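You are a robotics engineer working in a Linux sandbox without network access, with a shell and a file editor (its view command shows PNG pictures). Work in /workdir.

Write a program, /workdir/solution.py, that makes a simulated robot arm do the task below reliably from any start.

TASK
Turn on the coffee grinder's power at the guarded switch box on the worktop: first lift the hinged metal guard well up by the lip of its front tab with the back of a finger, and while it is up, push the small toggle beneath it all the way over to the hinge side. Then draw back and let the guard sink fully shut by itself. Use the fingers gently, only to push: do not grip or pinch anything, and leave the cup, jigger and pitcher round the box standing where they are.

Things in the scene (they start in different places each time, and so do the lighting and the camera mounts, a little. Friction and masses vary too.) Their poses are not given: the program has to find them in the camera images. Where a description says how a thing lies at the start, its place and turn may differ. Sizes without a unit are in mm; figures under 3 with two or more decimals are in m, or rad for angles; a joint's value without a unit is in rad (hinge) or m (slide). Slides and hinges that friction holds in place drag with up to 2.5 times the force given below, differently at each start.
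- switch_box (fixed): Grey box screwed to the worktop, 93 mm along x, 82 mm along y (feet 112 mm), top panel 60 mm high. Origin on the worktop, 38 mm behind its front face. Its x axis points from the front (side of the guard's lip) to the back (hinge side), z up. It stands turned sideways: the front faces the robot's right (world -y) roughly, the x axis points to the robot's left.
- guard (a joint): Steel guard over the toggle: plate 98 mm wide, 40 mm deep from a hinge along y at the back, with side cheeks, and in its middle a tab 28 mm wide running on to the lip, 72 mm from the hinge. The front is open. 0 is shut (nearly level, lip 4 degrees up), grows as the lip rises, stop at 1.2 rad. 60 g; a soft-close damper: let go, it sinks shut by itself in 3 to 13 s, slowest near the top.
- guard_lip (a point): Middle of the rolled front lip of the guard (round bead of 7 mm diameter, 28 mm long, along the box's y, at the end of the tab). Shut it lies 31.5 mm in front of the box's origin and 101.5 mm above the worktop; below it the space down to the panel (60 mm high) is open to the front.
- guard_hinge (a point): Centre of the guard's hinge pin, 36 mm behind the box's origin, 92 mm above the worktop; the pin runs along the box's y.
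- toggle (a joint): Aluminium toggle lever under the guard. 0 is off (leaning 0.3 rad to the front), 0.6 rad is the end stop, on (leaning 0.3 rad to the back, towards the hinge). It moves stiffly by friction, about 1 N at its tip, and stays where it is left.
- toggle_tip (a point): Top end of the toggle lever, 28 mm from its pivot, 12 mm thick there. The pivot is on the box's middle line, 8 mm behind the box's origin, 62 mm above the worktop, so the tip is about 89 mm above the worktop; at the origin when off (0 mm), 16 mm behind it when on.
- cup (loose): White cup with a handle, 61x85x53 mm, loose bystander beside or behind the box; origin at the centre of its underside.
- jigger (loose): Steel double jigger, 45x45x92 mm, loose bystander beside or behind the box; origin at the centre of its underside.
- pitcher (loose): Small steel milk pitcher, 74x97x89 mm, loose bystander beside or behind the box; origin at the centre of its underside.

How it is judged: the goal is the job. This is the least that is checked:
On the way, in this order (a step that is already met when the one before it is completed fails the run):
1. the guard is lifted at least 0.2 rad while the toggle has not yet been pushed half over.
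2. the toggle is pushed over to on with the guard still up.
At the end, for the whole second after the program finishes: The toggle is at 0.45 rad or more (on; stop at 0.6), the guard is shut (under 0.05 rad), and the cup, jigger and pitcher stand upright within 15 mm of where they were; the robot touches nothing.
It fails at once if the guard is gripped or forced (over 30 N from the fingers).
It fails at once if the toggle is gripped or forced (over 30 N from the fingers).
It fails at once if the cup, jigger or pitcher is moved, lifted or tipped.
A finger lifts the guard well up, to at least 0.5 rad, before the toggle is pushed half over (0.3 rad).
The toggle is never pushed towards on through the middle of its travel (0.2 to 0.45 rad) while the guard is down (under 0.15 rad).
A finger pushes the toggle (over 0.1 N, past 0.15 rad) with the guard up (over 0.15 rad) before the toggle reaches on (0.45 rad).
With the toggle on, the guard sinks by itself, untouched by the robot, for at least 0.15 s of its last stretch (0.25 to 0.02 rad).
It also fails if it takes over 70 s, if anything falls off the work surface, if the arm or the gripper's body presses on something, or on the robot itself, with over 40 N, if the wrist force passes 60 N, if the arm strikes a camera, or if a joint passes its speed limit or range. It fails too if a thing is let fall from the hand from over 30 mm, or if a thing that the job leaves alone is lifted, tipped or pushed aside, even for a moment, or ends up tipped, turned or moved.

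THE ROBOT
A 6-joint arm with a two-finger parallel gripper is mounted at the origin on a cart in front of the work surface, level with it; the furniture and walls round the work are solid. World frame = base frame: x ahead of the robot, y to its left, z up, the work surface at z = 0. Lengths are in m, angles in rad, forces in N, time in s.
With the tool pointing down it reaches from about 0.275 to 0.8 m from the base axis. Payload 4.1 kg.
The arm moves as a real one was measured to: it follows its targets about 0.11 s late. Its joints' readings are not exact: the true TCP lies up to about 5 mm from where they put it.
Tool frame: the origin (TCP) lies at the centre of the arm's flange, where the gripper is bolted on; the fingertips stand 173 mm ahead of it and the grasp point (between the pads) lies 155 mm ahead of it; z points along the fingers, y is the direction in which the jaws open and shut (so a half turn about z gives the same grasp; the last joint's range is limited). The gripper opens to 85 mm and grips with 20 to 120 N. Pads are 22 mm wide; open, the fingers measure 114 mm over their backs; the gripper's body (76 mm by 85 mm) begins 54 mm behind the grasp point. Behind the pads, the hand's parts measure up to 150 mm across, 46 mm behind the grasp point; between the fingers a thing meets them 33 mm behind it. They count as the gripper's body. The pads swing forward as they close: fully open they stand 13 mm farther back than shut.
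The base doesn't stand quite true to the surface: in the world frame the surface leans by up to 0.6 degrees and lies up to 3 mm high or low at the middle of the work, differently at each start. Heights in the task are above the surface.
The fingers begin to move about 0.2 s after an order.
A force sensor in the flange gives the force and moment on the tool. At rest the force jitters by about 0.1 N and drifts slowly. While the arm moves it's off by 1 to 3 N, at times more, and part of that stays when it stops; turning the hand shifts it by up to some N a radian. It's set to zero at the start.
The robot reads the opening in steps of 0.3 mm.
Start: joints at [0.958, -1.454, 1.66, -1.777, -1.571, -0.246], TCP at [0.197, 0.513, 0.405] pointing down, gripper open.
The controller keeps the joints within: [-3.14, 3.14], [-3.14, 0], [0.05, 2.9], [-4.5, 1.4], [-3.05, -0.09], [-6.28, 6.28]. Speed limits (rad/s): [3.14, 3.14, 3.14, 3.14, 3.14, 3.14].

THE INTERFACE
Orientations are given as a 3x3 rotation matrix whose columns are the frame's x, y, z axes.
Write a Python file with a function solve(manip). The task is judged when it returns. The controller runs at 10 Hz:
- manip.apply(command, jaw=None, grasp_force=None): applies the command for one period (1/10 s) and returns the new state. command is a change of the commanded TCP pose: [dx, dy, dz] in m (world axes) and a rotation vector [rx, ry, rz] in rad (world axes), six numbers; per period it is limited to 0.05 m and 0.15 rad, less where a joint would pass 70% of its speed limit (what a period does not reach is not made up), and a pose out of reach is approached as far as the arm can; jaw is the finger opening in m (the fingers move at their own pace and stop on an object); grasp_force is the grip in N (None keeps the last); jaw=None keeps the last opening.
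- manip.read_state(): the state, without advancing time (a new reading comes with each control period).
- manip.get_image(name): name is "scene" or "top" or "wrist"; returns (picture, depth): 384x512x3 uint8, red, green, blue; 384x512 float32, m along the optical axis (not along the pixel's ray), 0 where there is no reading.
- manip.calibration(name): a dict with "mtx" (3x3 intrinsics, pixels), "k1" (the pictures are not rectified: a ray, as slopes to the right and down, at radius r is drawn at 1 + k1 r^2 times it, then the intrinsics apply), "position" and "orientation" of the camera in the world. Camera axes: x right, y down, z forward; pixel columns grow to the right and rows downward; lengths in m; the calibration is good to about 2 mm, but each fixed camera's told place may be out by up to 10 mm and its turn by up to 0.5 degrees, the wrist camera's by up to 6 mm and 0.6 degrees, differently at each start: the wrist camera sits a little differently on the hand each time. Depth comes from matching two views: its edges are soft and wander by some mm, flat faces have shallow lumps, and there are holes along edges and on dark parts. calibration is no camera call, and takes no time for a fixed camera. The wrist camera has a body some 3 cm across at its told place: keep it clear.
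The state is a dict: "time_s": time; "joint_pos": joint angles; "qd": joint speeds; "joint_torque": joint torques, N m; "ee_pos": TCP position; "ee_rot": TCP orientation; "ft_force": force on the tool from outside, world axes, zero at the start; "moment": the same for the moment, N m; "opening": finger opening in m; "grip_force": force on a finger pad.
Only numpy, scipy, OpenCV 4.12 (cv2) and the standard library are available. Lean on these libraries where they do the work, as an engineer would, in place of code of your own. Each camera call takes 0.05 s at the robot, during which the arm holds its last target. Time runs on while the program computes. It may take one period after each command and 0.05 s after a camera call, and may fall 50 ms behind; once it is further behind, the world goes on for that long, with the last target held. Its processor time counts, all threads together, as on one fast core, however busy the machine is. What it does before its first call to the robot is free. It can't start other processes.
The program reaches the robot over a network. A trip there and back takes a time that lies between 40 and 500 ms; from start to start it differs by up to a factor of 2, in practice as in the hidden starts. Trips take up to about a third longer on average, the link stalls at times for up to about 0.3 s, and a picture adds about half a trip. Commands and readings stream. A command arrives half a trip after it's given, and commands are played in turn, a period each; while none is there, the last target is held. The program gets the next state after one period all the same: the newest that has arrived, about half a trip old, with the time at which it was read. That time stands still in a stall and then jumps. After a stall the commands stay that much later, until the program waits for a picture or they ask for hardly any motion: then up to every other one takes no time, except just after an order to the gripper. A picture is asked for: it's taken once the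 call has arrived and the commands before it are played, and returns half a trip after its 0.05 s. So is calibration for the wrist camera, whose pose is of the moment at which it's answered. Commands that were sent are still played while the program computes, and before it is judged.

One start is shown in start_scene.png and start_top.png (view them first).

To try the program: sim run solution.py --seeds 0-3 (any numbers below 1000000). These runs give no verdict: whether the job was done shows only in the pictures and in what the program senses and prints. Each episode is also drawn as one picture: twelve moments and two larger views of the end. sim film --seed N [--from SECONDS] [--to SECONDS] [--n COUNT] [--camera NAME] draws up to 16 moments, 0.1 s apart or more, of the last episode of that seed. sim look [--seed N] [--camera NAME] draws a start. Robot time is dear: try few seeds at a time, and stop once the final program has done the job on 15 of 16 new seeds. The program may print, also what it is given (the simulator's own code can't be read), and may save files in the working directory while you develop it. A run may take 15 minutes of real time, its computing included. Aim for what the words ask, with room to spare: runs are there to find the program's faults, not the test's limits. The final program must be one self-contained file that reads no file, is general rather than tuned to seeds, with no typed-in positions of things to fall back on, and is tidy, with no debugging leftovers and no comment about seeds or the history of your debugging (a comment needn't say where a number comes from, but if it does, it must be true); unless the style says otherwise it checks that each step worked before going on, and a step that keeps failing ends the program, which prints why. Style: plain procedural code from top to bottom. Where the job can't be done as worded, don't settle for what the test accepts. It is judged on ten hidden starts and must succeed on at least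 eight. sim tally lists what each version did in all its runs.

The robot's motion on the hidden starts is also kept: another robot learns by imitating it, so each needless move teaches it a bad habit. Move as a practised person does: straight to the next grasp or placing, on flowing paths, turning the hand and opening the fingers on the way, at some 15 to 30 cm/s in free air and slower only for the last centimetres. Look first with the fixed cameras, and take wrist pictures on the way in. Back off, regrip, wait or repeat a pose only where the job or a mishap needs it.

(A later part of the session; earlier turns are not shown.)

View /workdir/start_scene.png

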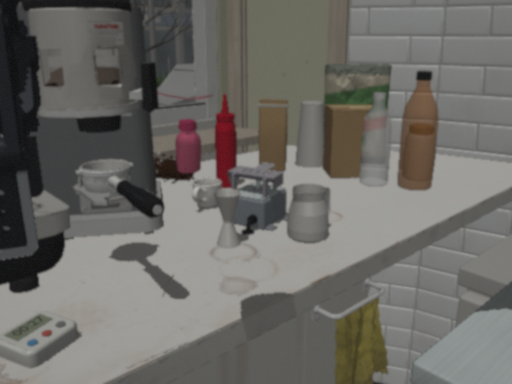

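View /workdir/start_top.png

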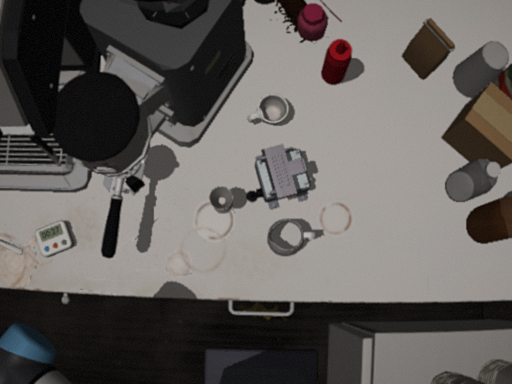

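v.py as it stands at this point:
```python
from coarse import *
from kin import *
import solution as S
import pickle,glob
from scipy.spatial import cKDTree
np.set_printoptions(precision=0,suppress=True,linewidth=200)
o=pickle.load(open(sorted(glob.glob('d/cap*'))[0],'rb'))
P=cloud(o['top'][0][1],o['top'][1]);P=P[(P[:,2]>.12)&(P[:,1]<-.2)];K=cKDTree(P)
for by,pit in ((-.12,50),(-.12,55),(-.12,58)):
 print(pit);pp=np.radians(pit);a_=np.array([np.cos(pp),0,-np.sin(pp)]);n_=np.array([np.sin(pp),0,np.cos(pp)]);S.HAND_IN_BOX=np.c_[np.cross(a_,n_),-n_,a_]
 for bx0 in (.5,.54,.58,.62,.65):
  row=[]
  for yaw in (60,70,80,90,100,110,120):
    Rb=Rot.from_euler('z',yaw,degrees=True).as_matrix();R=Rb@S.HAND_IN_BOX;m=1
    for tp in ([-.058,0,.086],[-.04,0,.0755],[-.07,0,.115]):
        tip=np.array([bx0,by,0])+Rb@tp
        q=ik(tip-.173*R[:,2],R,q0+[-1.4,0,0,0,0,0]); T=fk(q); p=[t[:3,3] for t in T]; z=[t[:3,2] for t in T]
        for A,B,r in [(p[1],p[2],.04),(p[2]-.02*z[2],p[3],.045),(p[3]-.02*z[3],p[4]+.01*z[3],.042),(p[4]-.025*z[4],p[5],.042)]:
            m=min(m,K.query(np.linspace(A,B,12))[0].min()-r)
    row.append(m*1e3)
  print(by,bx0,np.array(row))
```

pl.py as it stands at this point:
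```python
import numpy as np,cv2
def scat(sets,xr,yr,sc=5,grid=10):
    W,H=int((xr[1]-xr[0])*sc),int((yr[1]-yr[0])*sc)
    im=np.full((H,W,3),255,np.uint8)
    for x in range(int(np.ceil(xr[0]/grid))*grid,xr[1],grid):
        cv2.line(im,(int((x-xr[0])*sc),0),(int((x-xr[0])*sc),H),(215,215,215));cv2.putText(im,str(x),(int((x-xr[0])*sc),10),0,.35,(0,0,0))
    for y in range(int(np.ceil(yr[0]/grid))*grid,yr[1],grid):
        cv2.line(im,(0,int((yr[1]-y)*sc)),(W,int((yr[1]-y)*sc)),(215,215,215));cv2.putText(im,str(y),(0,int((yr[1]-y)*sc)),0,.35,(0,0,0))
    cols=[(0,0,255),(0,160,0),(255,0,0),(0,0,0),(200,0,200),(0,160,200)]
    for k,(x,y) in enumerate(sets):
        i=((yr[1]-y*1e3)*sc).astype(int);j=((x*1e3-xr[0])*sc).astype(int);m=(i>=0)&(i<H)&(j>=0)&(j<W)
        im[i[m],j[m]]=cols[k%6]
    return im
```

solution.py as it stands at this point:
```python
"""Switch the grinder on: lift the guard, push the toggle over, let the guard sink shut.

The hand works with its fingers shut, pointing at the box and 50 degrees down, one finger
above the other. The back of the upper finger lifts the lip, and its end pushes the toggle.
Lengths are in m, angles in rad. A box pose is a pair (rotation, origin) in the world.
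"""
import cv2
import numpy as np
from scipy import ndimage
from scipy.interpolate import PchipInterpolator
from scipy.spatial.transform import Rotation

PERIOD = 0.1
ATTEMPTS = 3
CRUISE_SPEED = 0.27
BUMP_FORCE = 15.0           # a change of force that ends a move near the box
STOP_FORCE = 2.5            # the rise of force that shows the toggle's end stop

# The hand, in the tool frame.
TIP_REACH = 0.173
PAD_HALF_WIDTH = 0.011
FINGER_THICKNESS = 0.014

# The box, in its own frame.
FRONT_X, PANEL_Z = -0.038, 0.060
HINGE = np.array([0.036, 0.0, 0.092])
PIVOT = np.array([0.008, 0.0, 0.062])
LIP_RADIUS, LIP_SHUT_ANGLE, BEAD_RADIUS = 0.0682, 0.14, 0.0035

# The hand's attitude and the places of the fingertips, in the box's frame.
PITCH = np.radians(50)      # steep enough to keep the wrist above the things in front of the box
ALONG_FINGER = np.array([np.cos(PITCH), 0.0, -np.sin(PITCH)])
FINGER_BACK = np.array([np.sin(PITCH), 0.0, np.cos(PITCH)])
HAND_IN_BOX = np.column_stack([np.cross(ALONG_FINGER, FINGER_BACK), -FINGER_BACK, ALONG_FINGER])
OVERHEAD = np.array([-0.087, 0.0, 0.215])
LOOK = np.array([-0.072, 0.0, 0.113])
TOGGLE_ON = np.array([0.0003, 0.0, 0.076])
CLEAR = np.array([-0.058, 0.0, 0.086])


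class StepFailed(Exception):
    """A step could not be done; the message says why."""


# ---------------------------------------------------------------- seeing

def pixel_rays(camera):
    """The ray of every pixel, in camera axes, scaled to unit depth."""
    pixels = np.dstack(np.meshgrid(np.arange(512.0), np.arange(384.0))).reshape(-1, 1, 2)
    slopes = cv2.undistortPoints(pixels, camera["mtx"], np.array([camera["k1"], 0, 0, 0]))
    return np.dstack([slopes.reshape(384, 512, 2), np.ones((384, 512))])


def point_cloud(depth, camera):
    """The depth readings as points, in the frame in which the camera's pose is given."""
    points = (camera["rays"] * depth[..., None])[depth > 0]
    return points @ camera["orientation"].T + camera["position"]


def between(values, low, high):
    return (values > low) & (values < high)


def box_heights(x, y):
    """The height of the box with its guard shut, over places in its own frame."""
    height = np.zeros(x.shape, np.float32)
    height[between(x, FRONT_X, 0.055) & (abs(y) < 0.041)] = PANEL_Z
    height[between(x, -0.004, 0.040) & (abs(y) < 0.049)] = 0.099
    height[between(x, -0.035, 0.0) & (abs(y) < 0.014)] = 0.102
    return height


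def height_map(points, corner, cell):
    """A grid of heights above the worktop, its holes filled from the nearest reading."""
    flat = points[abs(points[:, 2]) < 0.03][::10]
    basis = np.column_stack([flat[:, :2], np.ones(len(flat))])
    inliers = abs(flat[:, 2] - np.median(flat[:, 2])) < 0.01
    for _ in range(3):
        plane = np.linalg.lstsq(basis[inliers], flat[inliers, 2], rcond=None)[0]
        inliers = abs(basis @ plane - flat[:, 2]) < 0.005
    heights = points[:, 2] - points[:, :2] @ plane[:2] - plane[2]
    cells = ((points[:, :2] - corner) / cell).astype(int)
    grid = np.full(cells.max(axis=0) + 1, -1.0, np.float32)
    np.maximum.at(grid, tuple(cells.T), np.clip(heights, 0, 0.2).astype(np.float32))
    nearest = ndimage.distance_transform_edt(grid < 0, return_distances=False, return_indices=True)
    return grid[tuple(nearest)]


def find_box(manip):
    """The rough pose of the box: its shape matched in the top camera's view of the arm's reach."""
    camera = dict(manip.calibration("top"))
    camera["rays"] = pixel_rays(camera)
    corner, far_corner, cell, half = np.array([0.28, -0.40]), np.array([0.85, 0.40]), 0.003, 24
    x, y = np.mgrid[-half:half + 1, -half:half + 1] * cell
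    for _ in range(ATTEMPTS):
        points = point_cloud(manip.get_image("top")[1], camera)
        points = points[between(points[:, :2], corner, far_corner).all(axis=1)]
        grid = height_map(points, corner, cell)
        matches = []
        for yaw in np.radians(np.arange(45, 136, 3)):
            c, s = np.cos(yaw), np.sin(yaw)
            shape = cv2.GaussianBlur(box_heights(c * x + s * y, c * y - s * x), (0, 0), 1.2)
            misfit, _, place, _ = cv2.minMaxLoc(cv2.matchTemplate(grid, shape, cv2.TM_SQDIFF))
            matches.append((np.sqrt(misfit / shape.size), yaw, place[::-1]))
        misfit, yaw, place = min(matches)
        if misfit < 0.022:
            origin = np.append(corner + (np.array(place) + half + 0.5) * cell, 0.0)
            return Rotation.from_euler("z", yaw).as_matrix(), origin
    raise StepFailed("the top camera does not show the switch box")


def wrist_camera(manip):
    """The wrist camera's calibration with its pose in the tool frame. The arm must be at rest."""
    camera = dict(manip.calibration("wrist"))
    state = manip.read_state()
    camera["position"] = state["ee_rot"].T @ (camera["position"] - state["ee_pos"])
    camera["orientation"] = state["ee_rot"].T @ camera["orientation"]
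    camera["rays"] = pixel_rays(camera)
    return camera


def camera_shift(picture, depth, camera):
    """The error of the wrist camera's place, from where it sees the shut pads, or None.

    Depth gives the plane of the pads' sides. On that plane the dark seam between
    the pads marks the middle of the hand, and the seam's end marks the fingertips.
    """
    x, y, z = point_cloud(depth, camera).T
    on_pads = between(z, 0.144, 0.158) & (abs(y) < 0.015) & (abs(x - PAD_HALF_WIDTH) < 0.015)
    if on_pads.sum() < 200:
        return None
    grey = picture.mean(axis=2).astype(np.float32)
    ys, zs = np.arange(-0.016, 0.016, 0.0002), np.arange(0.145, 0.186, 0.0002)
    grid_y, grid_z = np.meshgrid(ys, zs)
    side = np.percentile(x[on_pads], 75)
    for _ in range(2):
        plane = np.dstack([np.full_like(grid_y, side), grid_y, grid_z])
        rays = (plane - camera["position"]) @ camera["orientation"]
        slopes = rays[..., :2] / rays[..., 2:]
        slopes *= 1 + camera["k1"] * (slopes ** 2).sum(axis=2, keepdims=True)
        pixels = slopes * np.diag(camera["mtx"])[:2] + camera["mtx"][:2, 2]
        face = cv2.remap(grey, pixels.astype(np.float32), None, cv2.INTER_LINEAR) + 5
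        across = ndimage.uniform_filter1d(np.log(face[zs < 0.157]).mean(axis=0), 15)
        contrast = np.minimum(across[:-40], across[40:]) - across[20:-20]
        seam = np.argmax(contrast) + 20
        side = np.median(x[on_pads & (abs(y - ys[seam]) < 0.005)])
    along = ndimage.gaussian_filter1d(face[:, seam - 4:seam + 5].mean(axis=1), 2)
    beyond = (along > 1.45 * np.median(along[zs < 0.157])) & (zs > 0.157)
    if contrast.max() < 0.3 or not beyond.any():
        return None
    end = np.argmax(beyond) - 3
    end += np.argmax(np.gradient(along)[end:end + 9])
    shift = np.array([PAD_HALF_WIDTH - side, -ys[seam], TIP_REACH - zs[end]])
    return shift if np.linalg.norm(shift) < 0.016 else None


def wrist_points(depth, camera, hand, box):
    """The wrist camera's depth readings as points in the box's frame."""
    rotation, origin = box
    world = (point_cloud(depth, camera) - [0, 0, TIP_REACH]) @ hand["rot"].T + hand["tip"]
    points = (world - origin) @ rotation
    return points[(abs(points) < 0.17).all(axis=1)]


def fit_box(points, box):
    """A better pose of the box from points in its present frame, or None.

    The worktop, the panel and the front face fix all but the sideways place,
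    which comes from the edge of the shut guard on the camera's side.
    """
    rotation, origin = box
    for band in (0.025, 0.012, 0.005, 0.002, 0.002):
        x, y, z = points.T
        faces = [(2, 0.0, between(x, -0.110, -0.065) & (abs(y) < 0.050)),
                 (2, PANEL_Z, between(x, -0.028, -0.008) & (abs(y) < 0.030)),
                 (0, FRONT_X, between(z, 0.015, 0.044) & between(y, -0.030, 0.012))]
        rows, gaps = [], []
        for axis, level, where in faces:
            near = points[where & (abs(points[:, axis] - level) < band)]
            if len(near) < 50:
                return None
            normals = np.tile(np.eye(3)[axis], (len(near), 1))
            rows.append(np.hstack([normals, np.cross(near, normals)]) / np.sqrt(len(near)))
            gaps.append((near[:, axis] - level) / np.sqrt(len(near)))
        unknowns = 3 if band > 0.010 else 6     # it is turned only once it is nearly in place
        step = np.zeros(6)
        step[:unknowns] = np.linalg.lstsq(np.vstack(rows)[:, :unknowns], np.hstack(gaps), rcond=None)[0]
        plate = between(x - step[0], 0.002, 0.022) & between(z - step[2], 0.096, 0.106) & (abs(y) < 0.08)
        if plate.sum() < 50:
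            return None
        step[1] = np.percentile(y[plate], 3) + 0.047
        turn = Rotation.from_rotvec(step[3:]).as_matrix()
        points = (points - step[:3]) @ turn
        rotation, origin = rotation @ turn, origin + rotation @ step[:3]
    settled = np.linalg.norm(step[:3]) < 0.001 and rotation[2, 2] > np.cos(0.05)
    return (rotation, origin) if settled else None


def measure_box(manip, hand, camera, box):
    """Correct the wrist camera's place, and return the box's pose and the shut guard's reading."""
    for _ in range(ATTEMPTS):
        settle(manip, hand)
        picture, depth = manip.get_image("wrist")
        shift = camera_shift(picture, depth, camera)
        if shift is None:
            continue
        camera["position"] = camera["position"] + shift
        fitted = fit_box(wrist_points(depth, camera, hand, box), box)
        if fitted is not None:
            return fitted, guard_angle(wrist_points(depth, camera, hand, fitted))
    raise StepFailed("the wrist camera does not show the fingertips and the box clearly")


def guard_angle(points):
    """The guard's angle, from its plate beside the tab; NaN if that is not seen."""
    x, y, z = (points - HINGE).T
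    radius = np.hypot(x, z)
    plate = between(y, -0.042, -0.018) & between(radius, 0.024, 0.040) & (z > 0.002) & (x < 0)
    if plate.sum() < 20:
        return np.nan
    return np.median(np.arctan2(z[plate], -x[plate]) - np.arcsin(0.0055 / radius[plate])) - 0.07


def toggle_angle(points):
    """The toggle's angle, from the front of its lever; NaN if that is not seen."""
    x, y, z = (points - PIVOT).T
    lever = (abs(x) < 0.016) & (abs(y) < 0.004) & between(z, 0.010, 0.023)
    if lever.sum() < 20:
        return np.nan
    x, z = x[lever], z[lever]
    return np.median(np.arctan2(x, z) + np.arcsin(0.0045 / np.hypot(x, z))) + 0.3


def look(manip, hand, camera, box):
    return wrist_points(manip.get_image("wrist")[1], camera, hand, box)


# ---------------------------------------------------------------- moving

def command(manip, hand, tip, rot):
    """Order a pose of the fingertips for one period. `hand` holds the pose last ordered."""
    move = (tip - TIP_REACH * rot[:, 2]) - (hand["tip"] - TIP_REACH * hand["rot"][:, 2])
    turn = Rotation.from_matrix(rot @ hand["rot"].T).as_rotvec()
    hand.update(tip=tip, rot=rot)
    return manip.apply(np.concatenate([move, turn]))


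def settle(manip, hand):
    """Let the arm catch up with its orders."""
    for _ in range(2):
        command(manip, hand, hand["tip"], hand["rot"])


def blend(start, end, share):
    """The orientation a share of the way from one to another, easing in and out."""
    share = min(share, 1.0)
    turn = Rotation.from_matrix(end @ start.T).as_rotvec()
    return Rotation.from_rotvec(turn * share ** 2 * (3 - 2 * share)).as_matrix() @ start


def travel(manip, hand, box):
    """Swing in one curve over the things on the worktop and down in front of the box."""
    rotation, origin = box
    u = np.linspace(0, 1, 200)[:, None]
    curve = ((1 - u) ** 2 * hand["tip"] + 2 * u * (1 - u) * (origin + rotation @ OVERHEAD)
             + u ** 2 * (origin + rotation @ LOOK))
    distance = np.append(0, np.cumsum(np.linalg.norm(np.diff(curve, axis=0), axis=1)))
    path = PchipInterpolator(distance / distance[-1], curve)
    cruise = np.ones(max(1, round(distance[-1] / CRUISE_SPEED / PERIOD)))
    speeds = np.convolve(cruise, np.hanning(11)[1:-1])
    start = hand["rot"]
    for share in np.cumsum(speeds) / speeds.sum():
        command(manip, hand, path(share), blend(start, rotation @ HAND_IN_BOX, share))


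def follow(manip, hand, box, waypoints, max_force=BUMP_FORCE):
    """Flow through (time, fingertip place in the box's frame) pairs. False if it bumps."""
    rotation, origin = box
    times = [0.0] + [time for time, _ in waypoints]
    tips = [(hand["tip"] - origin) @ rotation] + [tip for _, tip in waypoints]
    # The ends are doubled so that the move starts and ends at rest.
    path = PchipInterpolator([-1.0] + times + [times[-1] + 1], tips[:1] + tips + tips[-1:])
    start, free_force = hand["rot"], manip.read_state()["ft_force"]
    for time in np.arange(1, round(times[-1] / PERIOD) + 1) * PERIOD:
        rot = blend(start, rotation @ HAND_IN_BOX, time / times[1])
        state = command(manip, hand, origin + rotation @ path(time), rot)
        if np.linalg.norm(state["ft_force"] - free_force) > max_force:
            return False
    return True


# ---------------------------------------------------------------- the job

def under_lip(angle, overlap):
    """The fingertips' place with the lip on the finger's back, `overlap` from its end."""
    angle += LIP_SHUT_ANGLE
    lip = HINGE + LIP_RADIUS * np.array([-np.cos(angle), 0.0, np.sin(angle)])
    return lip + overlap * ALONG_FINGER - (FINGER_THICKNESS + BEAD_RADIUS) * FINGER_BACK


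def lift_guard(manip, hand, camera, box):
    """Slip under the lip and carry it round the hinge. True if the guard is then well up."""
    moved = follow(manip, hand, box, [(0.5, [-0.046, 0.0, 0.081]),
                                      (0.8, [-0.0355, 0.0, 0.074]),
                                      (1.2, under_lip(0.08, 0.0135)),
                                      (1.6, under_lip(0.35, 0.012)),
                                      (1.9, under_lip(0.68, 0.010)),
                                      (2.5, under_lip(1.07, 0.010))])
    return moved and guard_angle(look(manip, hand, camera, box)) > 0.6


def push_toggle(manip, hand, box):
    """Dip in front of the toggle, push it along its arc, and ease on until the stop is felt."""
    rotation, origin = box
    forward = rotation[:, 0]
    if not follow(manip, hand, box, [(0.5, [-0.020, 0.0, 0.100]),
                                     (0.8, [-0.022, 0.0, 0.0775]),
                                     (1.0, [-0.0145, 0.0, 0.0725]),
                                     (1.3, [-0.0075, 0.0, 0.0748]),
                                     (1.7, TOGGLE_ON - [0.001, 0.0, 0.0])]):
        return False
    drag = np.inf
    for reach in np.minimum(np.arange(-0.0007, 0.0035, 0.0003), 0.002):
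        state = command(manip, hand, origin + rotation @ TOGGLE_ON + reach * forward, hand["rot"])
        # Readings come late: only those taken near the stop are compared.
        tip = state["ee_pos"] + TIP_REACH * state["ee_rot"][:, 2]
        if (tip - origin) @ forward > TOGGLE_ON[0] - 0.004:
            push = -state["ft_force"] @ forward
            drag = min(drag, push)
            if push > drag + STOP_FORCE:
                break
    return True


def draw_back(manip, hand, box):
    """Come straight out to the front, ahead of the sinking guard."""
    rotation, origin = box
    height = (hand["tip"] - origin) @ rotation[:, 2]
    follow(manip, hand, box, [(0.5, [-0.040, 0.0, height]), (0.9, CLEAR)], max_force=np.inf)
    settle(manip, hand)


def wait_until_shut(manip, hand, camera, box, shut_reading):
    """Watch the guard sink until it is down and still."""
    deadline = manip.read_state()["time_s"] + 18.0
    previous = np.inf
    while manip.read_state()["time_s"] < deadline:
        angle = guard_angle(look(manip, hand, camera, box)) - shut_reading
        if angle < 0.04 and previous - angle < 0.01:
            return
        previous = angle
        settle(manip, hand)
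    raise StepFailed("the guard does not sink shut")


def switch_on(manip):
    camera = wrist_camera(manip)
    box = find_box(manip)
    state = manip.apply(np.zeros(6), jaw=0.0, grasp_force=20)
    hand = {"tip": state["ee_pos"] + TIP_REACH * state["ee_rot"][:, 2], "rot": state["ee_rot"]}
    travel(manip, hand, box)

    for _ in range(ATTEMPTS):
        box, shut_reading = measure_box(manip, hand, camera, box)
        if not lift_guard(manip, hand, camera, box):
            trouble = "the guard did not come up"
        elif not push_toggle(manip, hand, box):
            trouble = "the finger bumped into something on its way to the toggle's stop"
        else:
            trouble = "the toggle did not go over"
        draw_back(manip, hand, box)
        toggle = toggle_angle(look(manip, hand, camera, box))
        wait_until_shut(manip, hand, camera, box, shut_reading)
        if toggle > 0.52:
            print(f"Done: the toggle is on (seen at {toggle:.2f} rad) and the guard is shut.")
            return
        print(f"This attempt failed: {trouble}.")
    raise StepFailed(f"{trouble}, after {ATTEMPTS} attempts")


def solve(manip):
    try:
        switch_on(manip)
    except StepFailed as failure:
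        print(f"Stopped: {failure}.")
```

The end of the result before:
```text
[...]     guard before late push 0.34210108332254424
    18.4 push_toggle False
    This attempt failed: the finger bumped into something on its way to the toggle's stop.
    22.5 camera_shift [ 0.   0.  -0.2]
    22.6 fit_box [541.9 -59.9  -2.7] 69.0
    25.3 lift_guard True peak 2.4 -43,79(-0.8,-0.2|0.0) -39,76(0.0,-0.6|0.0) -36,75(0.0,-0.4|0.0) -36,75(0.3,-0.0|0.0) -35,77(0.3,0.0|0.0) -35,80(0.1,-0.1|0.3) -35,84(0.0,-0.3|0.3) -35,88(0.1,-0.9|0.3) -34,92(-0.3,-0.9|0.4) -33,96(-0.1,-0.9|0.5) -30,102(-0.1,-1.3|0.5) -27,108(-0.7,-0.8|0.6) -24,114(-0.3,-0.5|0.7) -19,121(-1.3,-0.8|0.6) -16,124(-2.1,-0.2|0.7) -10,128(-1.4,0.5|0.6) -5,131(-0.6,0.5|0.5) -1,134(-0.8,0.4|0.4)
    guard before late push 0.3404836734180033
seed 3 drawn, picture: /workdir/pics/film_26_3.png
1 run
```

```bash
cd /workdir; python3 - <<'E'
s=open('solution.py').read()
def rep(a,b):
    global s
    assert a in s,a
    s=s.replace(a,b)
rep("under_lip(1.07, 0.010)","under_lip(1.10, 0.010)")
rep("[(0.5, [-0.020, 0.0, 0.100]),","[(0.4, [-0.020, 0.0, 0.100]),")
rep("(0.8, [-0.022, 0.0, 0.0775])","(0.6, [-0.021, 0.0, 0.079])")
rep("(1.0, [-0.0145","(0.8, [-0.0145")
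rep("(1.3, [-0.0075","(1.1, [-0.0075")
rep("(1.7, TOGGLE_ON","(1.4, TOGGLE_ON")
rep("np.arange(-0.0007, 0.0035, 0.0003), 0.002)","np.arange(-0.0007, 0.0038, 0.0003), 0.0025)")
rep('''and ease on until the stop is felt."""
''','''and ease on until the stop is felt.

    The guard sinks meanwhile. It must still be high when the finger goes in, or
    the knuckle would wedge against the lip, so the move is made without a pause.
    """
''')
rep("box)) > 0.6\n","box)) > 0.85\n")
open('solution.py','w').write(s)
E
for n in 5 9; do (cat solution.py; cat <<E

_f=follow
def follow(manip,hand,box,w,**k):
    if len(w)==5:
        _f(manip,hand,box,w[:2])
        for _ in range($n): settle(manip,hand)
        w=[(t-.6,p) for t,p in w[2:]]
    return _f(manip,hand,box,w,**k)
E
cat hook.txt) > fault.py; sim run fault.py --seeds 6 | grep -v lift_guard; done
```

```text
seed 6: ran (17.19 s, 0.06 s of it while the program computed)
  peaks (forces smoothed over 0.04 s; joint_speed as a share of its limit): {'wrist_N': 9.72, 'joint_speed': 0.33}
  printed:
    0.2 find_box [ 560.5 -107.5    0. ] 57
    4.5 camera_shift [ 0.3 -2.4  8.6]
    4.5 fit_box [ 559.1 -101.7    1.1] 60.8
    10.3 push_toggle True
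    11.4 draw_back -14.7(0.6,-1.8) -12.0(0.9,-1.9) -9.8(3.1,-0.7) -7.5(2.4,0.2) -4.8(2.4,0.8) -2.5(3.5,-0.3) -1.2(3.7,-0.6) -0.8(3.3,-1.1) -0.5(2.9,-0.4) -0.3(4.3,-0.0) -0.1(6.5,0.6) 0.1(8.6,0.8) 0.0(8.0,1.4) -1.7(-0.9,-0.8) -7.2(-0.4,-1.3)
    Done: the toggle is on (seen at 0.60 rad) and the guard is shut.
    4.6:-0.01 7.3:1.03 11.8:0.60 12.2:0.53 12.6:0.46 13.0:0.39 13.4:0.33 13.8:0.28 14.1:0.22 14.5:0.15 15.1:0.02 15.5:-0.01 15.8:-0.01
seed 6 drawn, picture: /workdir/pics/film_27_6.png
1 run
seed 6: ran (17.96 s, 0.06 s of it while the program computed)
  peaks (forces smoothed over 0.04 s; joint_speed as a share of its limit): {'wrist_N': 9.68, 'joint_speed': 0.33}
  printed:
    0.2 find_box [ 560.5 -107.5    0. ] 57
    4.5 camera_shift [ 0.3 -2.4  8.6]
    4.5 fit_box [ 559.1 -101.7    1.1] 60.8
    11.1 push_toggle True
    12.2 draw_back -13.1(-0.1,-0.6) -10.8(3.1,0.1) -8.5(3.6,-0.3) -6.0(3.2,0.9) -3.4(4.1,0.4) -1.8(4.2,0.2) -0.9(3.9,0.0) -0.5(3.6,-0.3) -0.3(5.3,0.1) -0.1(7.1,0.9) 0.1(9.2,0.9) 0.1(9.6,1.6) -1.7(-0.7,-1.1) -7.9(-0.8,-0.8)
    Done: the toggle is on (seen at 0.60 rad) and the guard is shut.
    4.6:-0.01 7.3:1.03 12.6:0.59 13.0:0.53 13.4:0.47 13.8:0.39 14.1:0.34 14.5:0.28 15.1:0.20 15.5:0.12 15.8:0.03 16.2:-0.01 16.6:-0.01
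seed 6 drawn, picture: /workdir/pics/film_28_6.png
1 run
```

```bash
cd /workdir; sim run solution.py --seeds 100-107 | grep -v drawn
```

```text
seed 100: ran (17.88 s, 0.05 s of it while the program computed)
  peaks (forces smoothed over 0.04 s; joint_speed as a share of its limit): {'wrist_N': 8.21, 'joint_speed': 0.26}
  printed:
    Done: the toggle is on (seen at 0.62 rad) and the guard is shut.
seed 101: ran (17.12 s, 0.06 s of it while the program computed)
  peaks (forces smoothed over 0.04 s; joint_speed as a share of its limit): {'wrist_N': 16.09, 'joint_speed': 0.32}
  printed:
    Done: the toggle is on (seen at 0.57 rad) and the guard is shut.
seed 102: ran (16.26 s, 0.1 s of it while the program computed)
  peaks (forces smoothed over 0.04 s; joint_speed as a share of its limit): {'wrist_N': 12.75, 'joint_speed': 0.31}
  printed:
    Done: the toggle is on (seen at 0.63 rad) and the guard is shut.
seed 103: ran (16.77 s, 0.05 s of it while the program computed)
  peaks (forces smoothed over 0.04 s; joint_speed as a share of its limit): {'wrist_N': 8.45, 'joint_speed': 0.3}
  printed:
    Done: the toggle is on (seen at 0.62 rad) and the guard is shut.
seed 104: ran (16.07 s)
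  peaks (forces smoothed over 0.04 s; joint_speed as a share of its limit): {'wrist_N': 8.93, 'joint_speed': 0.29}
  printed:
    Done: the toggle is on (seen at 0.60 rad) and the guard is shut.
seed 105: ran (18.33 s)
  peaks (forces smoothed over 0.04 s; joint_speed as a share of its limit): {'wrist_N': 9.51, 'joint_speed': 0.28}
  printed:
    Done: the toggle is on (seen at 0.59 rad) and the guard is shut.
seed 106: ran (17.46 s)
  peaks (forces smoothed over 0.04 s; joint_speed as a share of its limit): {'wrist_N': 8.01, 'joint_speed': 0.28}
  printed:
    Done: the toggle is on (seen at 0.62 rad) and the guard is shut.
seed 107: ran (19.71 s, 0.11 s of it while the program computed)
  peaks (forces smoothed over 0.04 s; joint_speed as a share of its limit): {'wrist_N': 7.69, 'joint_speed': 0.29}
  printed:
    Done: the toggle is on (seen at 0.63 rad) and the guard is shut.
8 run
```

```bash
cd /workdir; sim run solution.py --seeds 108-115 | grep -v drawn; cat > v.py <<'E'
import cv2,glob,numpy as np,os
T=[];W=[]
for s in range(100,116):
    f=max(glob.glob('pics/film_*_%d.png'%s),key=os.path.getmtime);im=cv2.imread(f)
    W.append(np.hstack([im[775:1040,90:380],im[775:1040,800:1100][:, :]]))
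    T.append(np.hstack([cv2.resize(im[70:170,90:230],(280,200)),cv2.resize(im[520:620,990:1130],(280,200))]))
cv2.imwrite('a.png',np.vstack([np.hstack(W[i:i+3]+[W[0]*0]*(3-len(W[i:i+3]))) for i in range(0,16,3)]))
cv2.imwrite('b.png',np.vstack([np.hstack(T[i:i+3]+[T[0]*0]*(3-len(T[i:i+3]))) for i in range(0,16,3)]))
E
python3 v.py; sim tally | tail -30
```

View /workdir/a.png

View /workdir/b.png

```text
seed 108: ran (19.36 s, 0.05 s of it while the program computed)
  peaks (forces smoothed over 0.04 s; joint_speed as a share of its limit): {'wrist_N': 10.03, 'joint_speed': 0.3}
  printed:
    Done: the toggle is on (seen at 0.65 rad) and the guard is shut.
seed 109: ran (17.47 s, 0.05 s of it while the program computed)
  peaks (forces smoothed over 0.04 s; joint_speed as a share of its limit): {'wrist_N': 9.45, 'joint_speed': 0.3}
  printed:
    Done: the toggle is on (seen at 0.63 rad) and the guard is shut.
seed 110: ran (16.35 s, 0.07 s of it while the program computed)
  peaks (forces smoothed over 0.04 s; joint_speed as a share of its limit): {'wrist_N': 7.24, 'joint_speed': 0.3}
  printed:
    Done: the toggle is on (seen at 0.60 rad) and the guard is shut.
seed 111: stopped at 8.18 s: the force at the wrist passed 60 N (8.18 s, 0.06 s of it while the program computed)
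  peaks (forces smoothed over 0.04 s; joint_speed as a share of its limit): {'wrist_N': 60.25, 'joint_speed': 0.24}
seed 112: ran (15.91 s, 0.11 s of it while the program computed)
  peaks (forces smoothed over 0.04 s; joint_speed as a share of its limit): {'wrist_N': 9.24, 'joint_speed': 0.31}
  printed:
    Done: the toggle is on (seen at 0.64 rad) and the guard is shut.
seed 113: ran (19.12 s)
  peaks (forces smoothed over 0.04 s; joint_speed as a share of its limit): {'wrist_N': 12.22, 'joint_speed': 0.32}
  printed:
    Done: the toggle is on (seen at 0.64 rad) and the guard is shut.
seed 114: ran (17.97 s)
  peaks (forces smoothed over 0.04 s; joint_speed as a share of its limit): {'wrist_N': 7.78, 'joint_speed': 0.33}
  printed:
    Done: the toggle is on (seen at 0.60 rad) and the guard is shut.
seed 115: ran (15.8 s, 0.05 s of it while the program computed)
  peaks (forces smoothed over 0.04 s; joint_speed as a share of its limit): {'wrist_N': 7.08, 'joint_speed': 0.28}
  printed:
    Done: the toggle is on (seen at 0.60 rad) and the guard is shut.
8 run
versions 1-1: 6 runs
version 2, ex1.py: 3 runs, on seeds 0-2; peak wrist force 0 N, highest fall 0 mm, largest shift of a thing to be left alone 0 mm
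version 3, ex2.py: 1 runs, on seeds 0; peak wrist force 16 N, highest fall 0 mm, largest shift of a thing to be left alone 0 mm
version 4, dev.py: 4 runs, on seeds 1-4; peak wrist force 12 N, highest fall 0 mm, largest shift of a thing to be left alone 0 mm
version 5, dev.py: 2 runs, on seeds 4-5; peak wrist force 11 N, highest fall 0 mm, largest shift of a thing to be left alone 0 mm
version 6, dev.py: 3 runs, on seeds 4,6-7; peak wrist force 11 N, highest fall 0 mm, largest shift of a thing to be left alone 0 mm
version 7, fault.py: 1 runs, on seeds 8; peak wrist force 3 N, highest fall 0 mm, largest shift of a thing to be left alone 0 mm
version 8, dev.py: 3 runs, on seeds 2,6,8; peak wrist force 11 N, highest fall 0 mm, largest shift of a thing to be left alone 0 mm
version 9, dev.py: 2 runs, on seeds 2,6; peak wrist force 8 N, highest fall 0 mm, largest shift of a thing to be left alone 0 mm
version 10, fault.py: 1 runs, on seeds 3; peak wrist force 52 N, highest fall 0 mm, largest shift of a thing to be left alone 0 mm
version 11, fault.py: 1 runs, on seeds 6; peak wrist force 10 N, highest fall 0 mm, largest shift of a thing to be left alone 0 mm
version 12, fault.py: 1 runs, on seeds 6; peak wrist force 10 N, highest fall 0 mm, largest shift of a thing to be left alone 0 mm
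version 13, solution.py as it stands: 16 runs, on seeds 100-115; peak wrist force 60 N, highest fall 0 mm, largest shift of a thing to be left alone 0 mm
```

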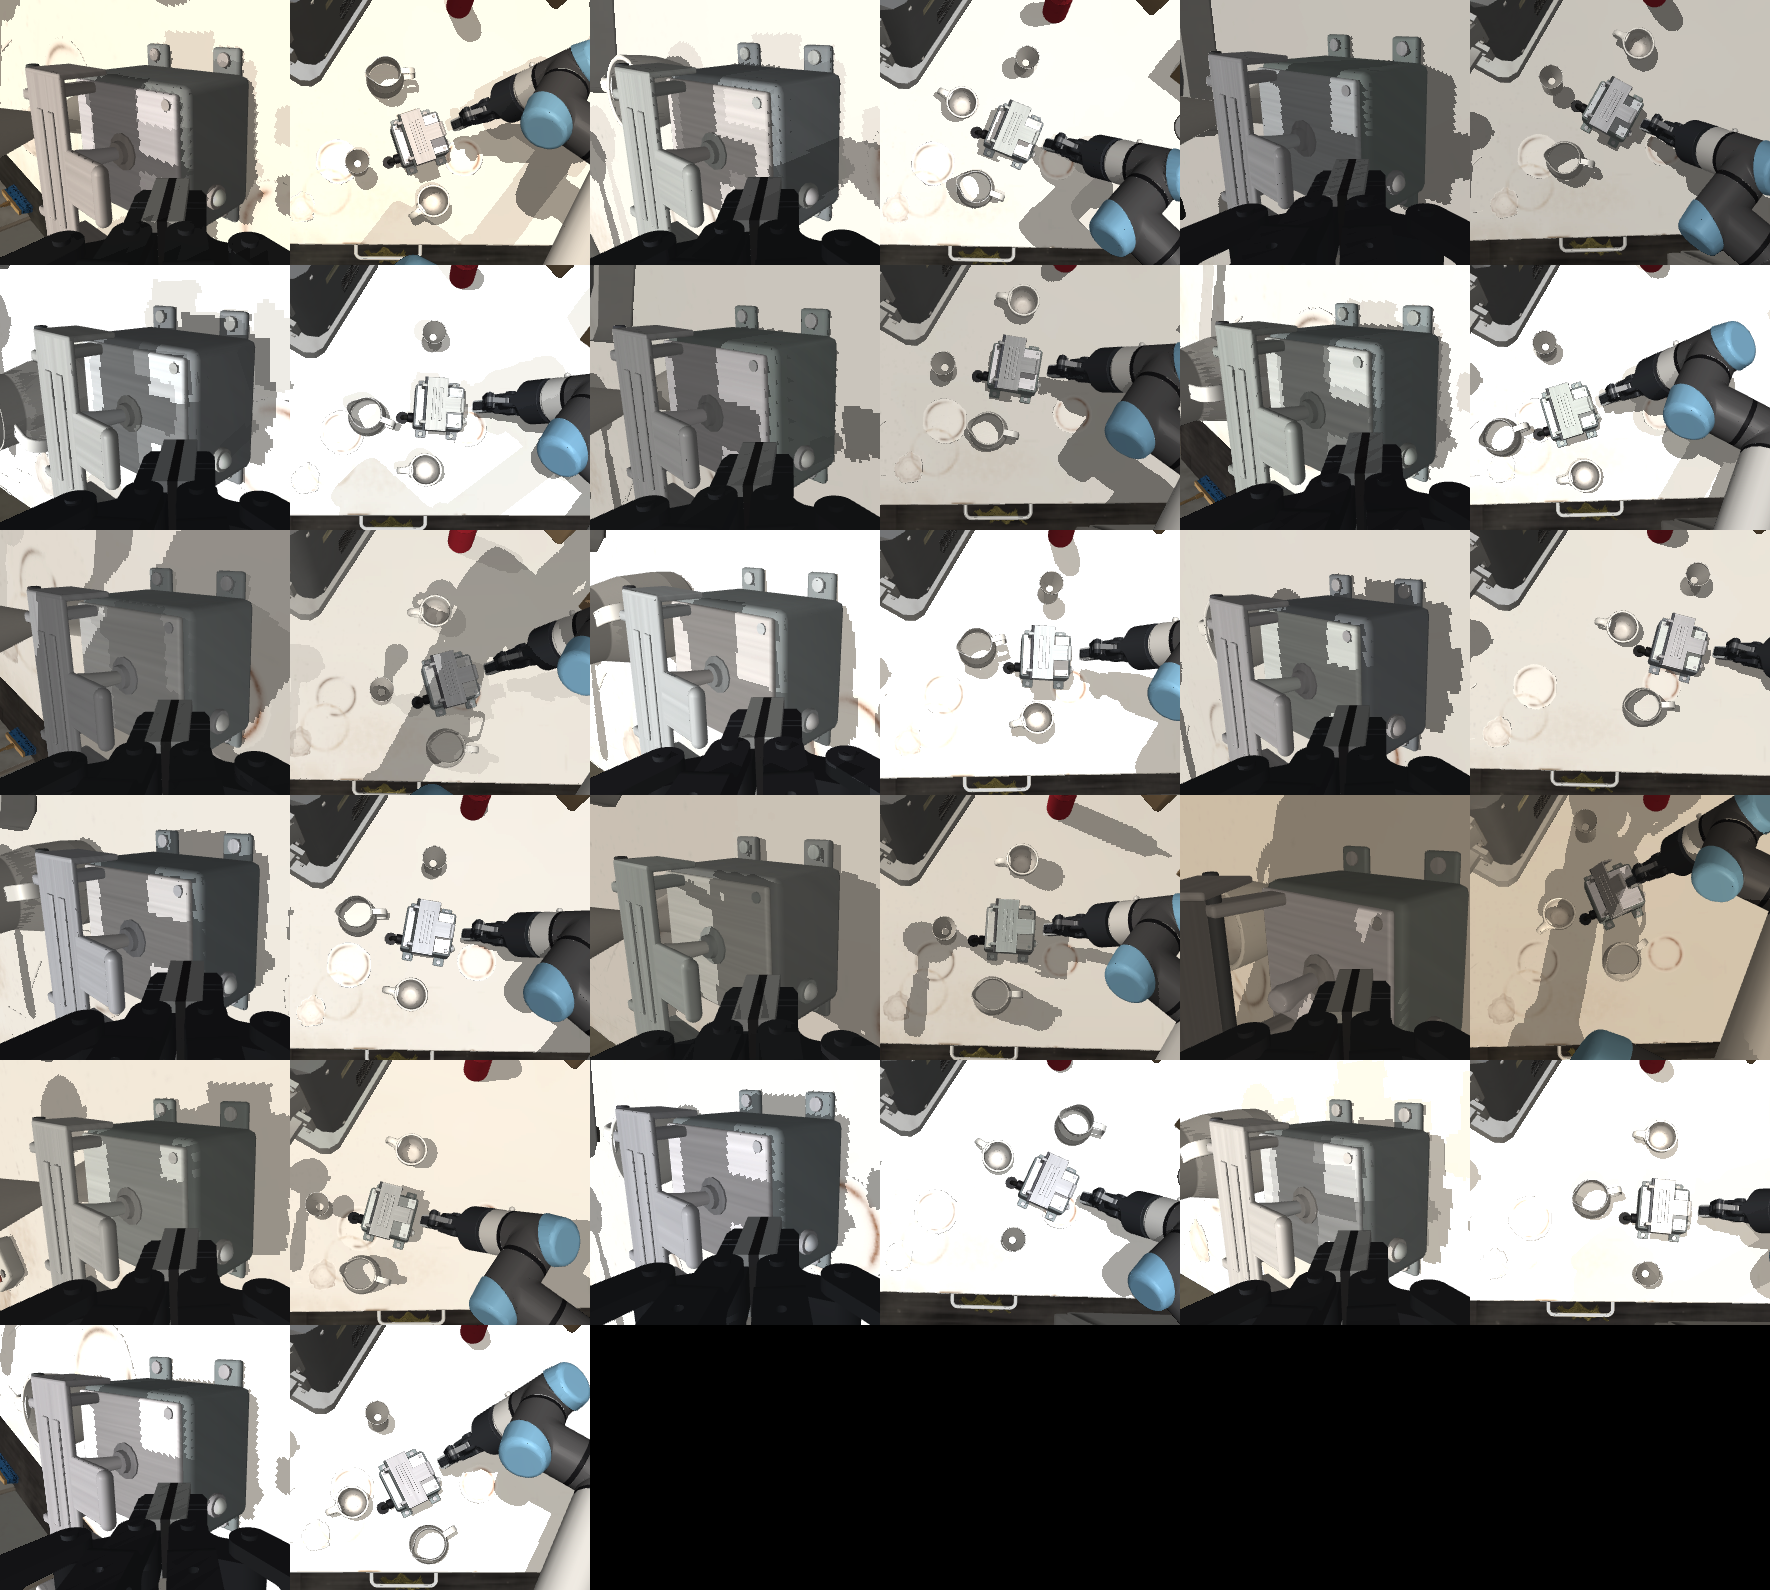

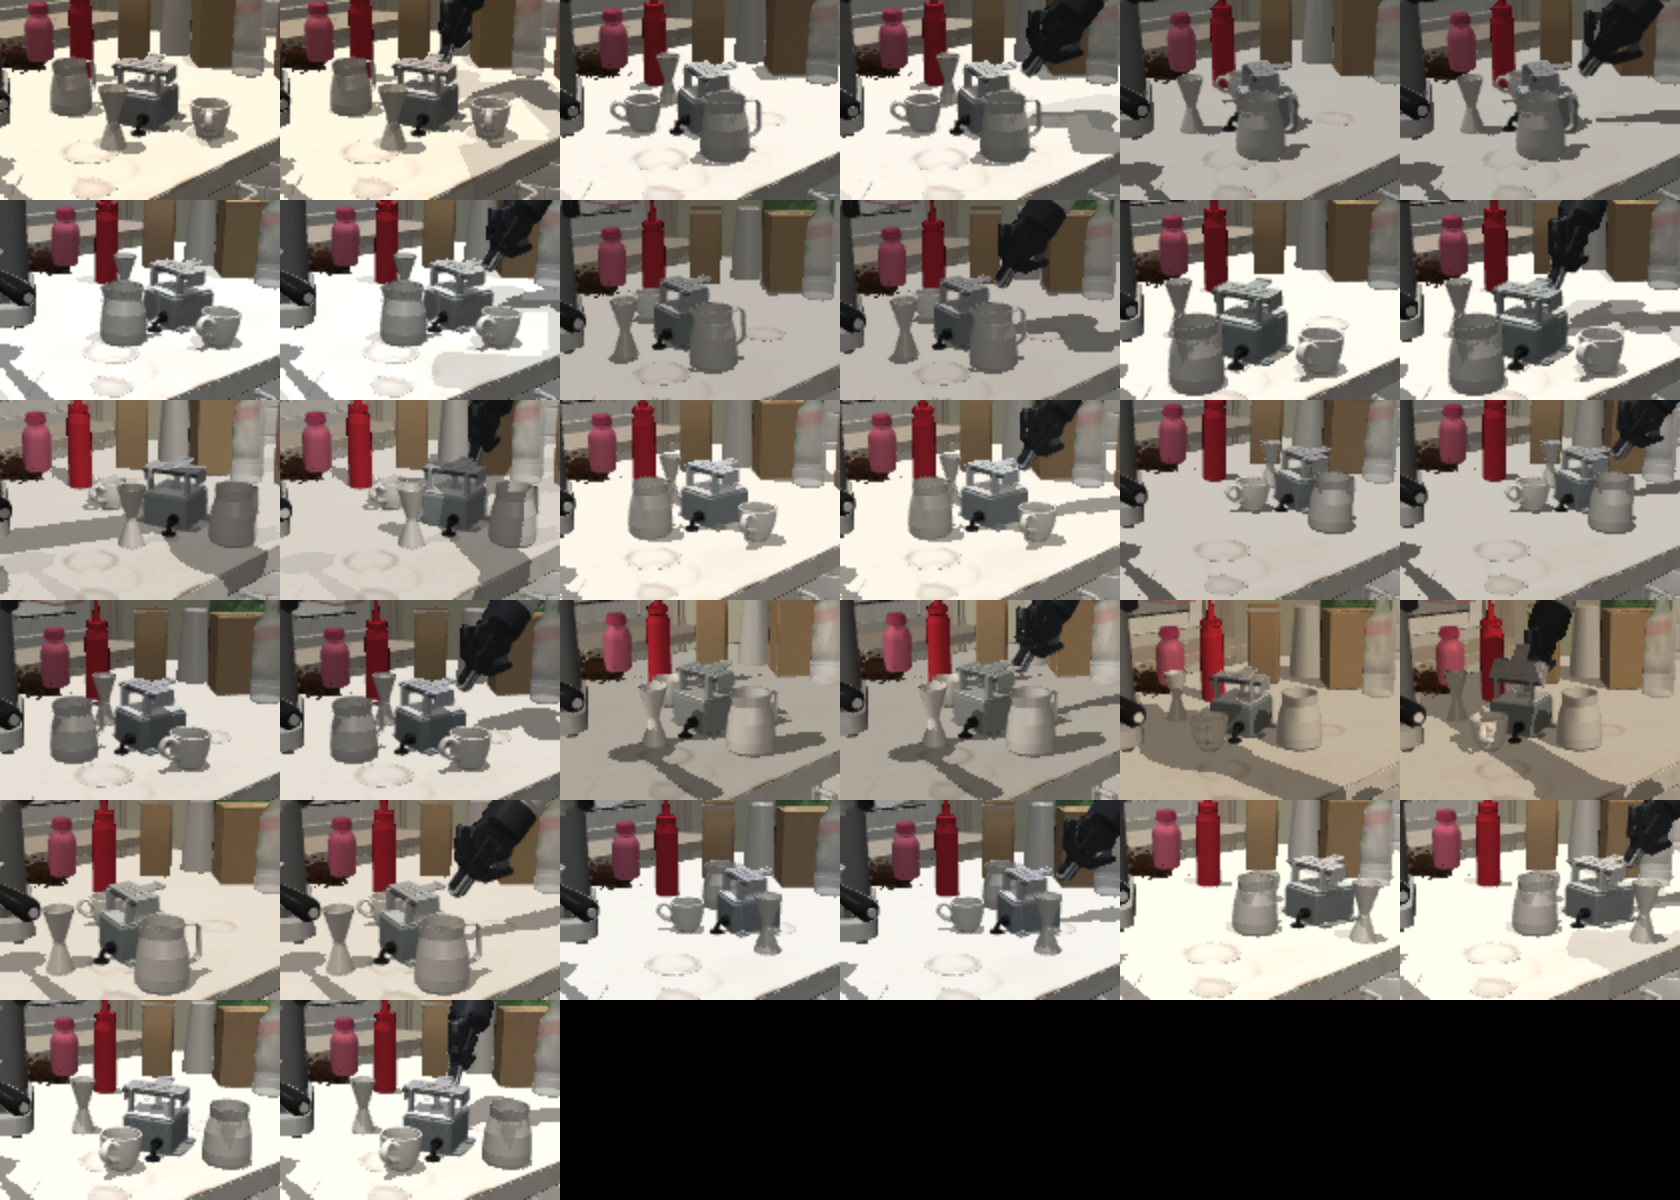

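```bash
cd /workdir; (cat solution.py; cat <<'E'

import pickle
_cs=camera_shift
def camera_shift(p,d,c):
    r=_cs(p,d,c); print(r); pickle.dump((p,d,dict(c)),open('/workdir/d/tip_%d.pkl'%int(d.sum()*10),'wb')); return r
def lift_guard(*a): raise StepFailed('look only')
E
) > lk.py; sim run lk.py --seeds 111,101,102 | grep -v drawn
cat > v.py <<'E'
import pickle,glob,cv2,numpy as np
from pl import *
import solution as S
C=[]
for f in sorted(glob.glob('d/tip*')):
    p,d,c=pickle.load(open(f,'rb')); t=S.point_cloud(d,c); sh=S.camera_shift(p,d,c); print(sh)
    m=(abs(t[:,1]+sh[1])<.005)
    dd=cv2.applyColorMap(np.clip((d-.1)/.15*255,0,255).astype(np.uint8),cv2.COLORMAP_TURBO)*(d>0)[...,None]
    C.append(np.vstack([cv2.resize((np.clip((p[200:300,160:280,::-1]/255.)**.6*1.5,0,1)*255).astype(np.uint8),(500,417),interpolation=cv2.INTER_CUBIC),cv2.resize(dd[200:300,160:280],(500,417),interpolation=0),scat([(t[m,0],t[m,2])],(-50,50),(125,195))]))
cv2.imwrite('a.png',np.hstack(C))
E
python3 v.py
```

View /workdir/a.png

```text
seed 111: ran (5.82 s)
  peaks (forces smoothed over 0.04 s; joint_speed as a share of its limit): {'wrist_N': 0.98, 'joint_speed': 0.24}
  printed:
    [0.00539604 0.0078     0.0104    ]
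    Stopped: look only.
seed 101: ran (5.82 s, 0.14 s of it while the program computed)
  peaks (forces smoothed over 0.04 s; joint_speed as a share of its limit): {'wrist_N': 0.92, 'joint_speed': 0.32}
  printed:
    [ 0.00291667 -0.0008      0.0056    ]
    Stopped: look only.
seed 102: ran (5.52 s, 0.05 s of it while the program computed)
  peaks (forces smoothed over 0.04 s; joint_speed as a share of its limit): {'wrist_N': 0.89, 'joint_speed': 0.31}
  printed:
    [-0.00225106  0.0004     -0.0012    ]
    Stopped: look only.
3 run
[-0.00225106  0.0004     -0.0012    ]
[ 0.00291667 -0.0008      0.0056    ]
[0.00539604 0.0078     0.0104    ]
```

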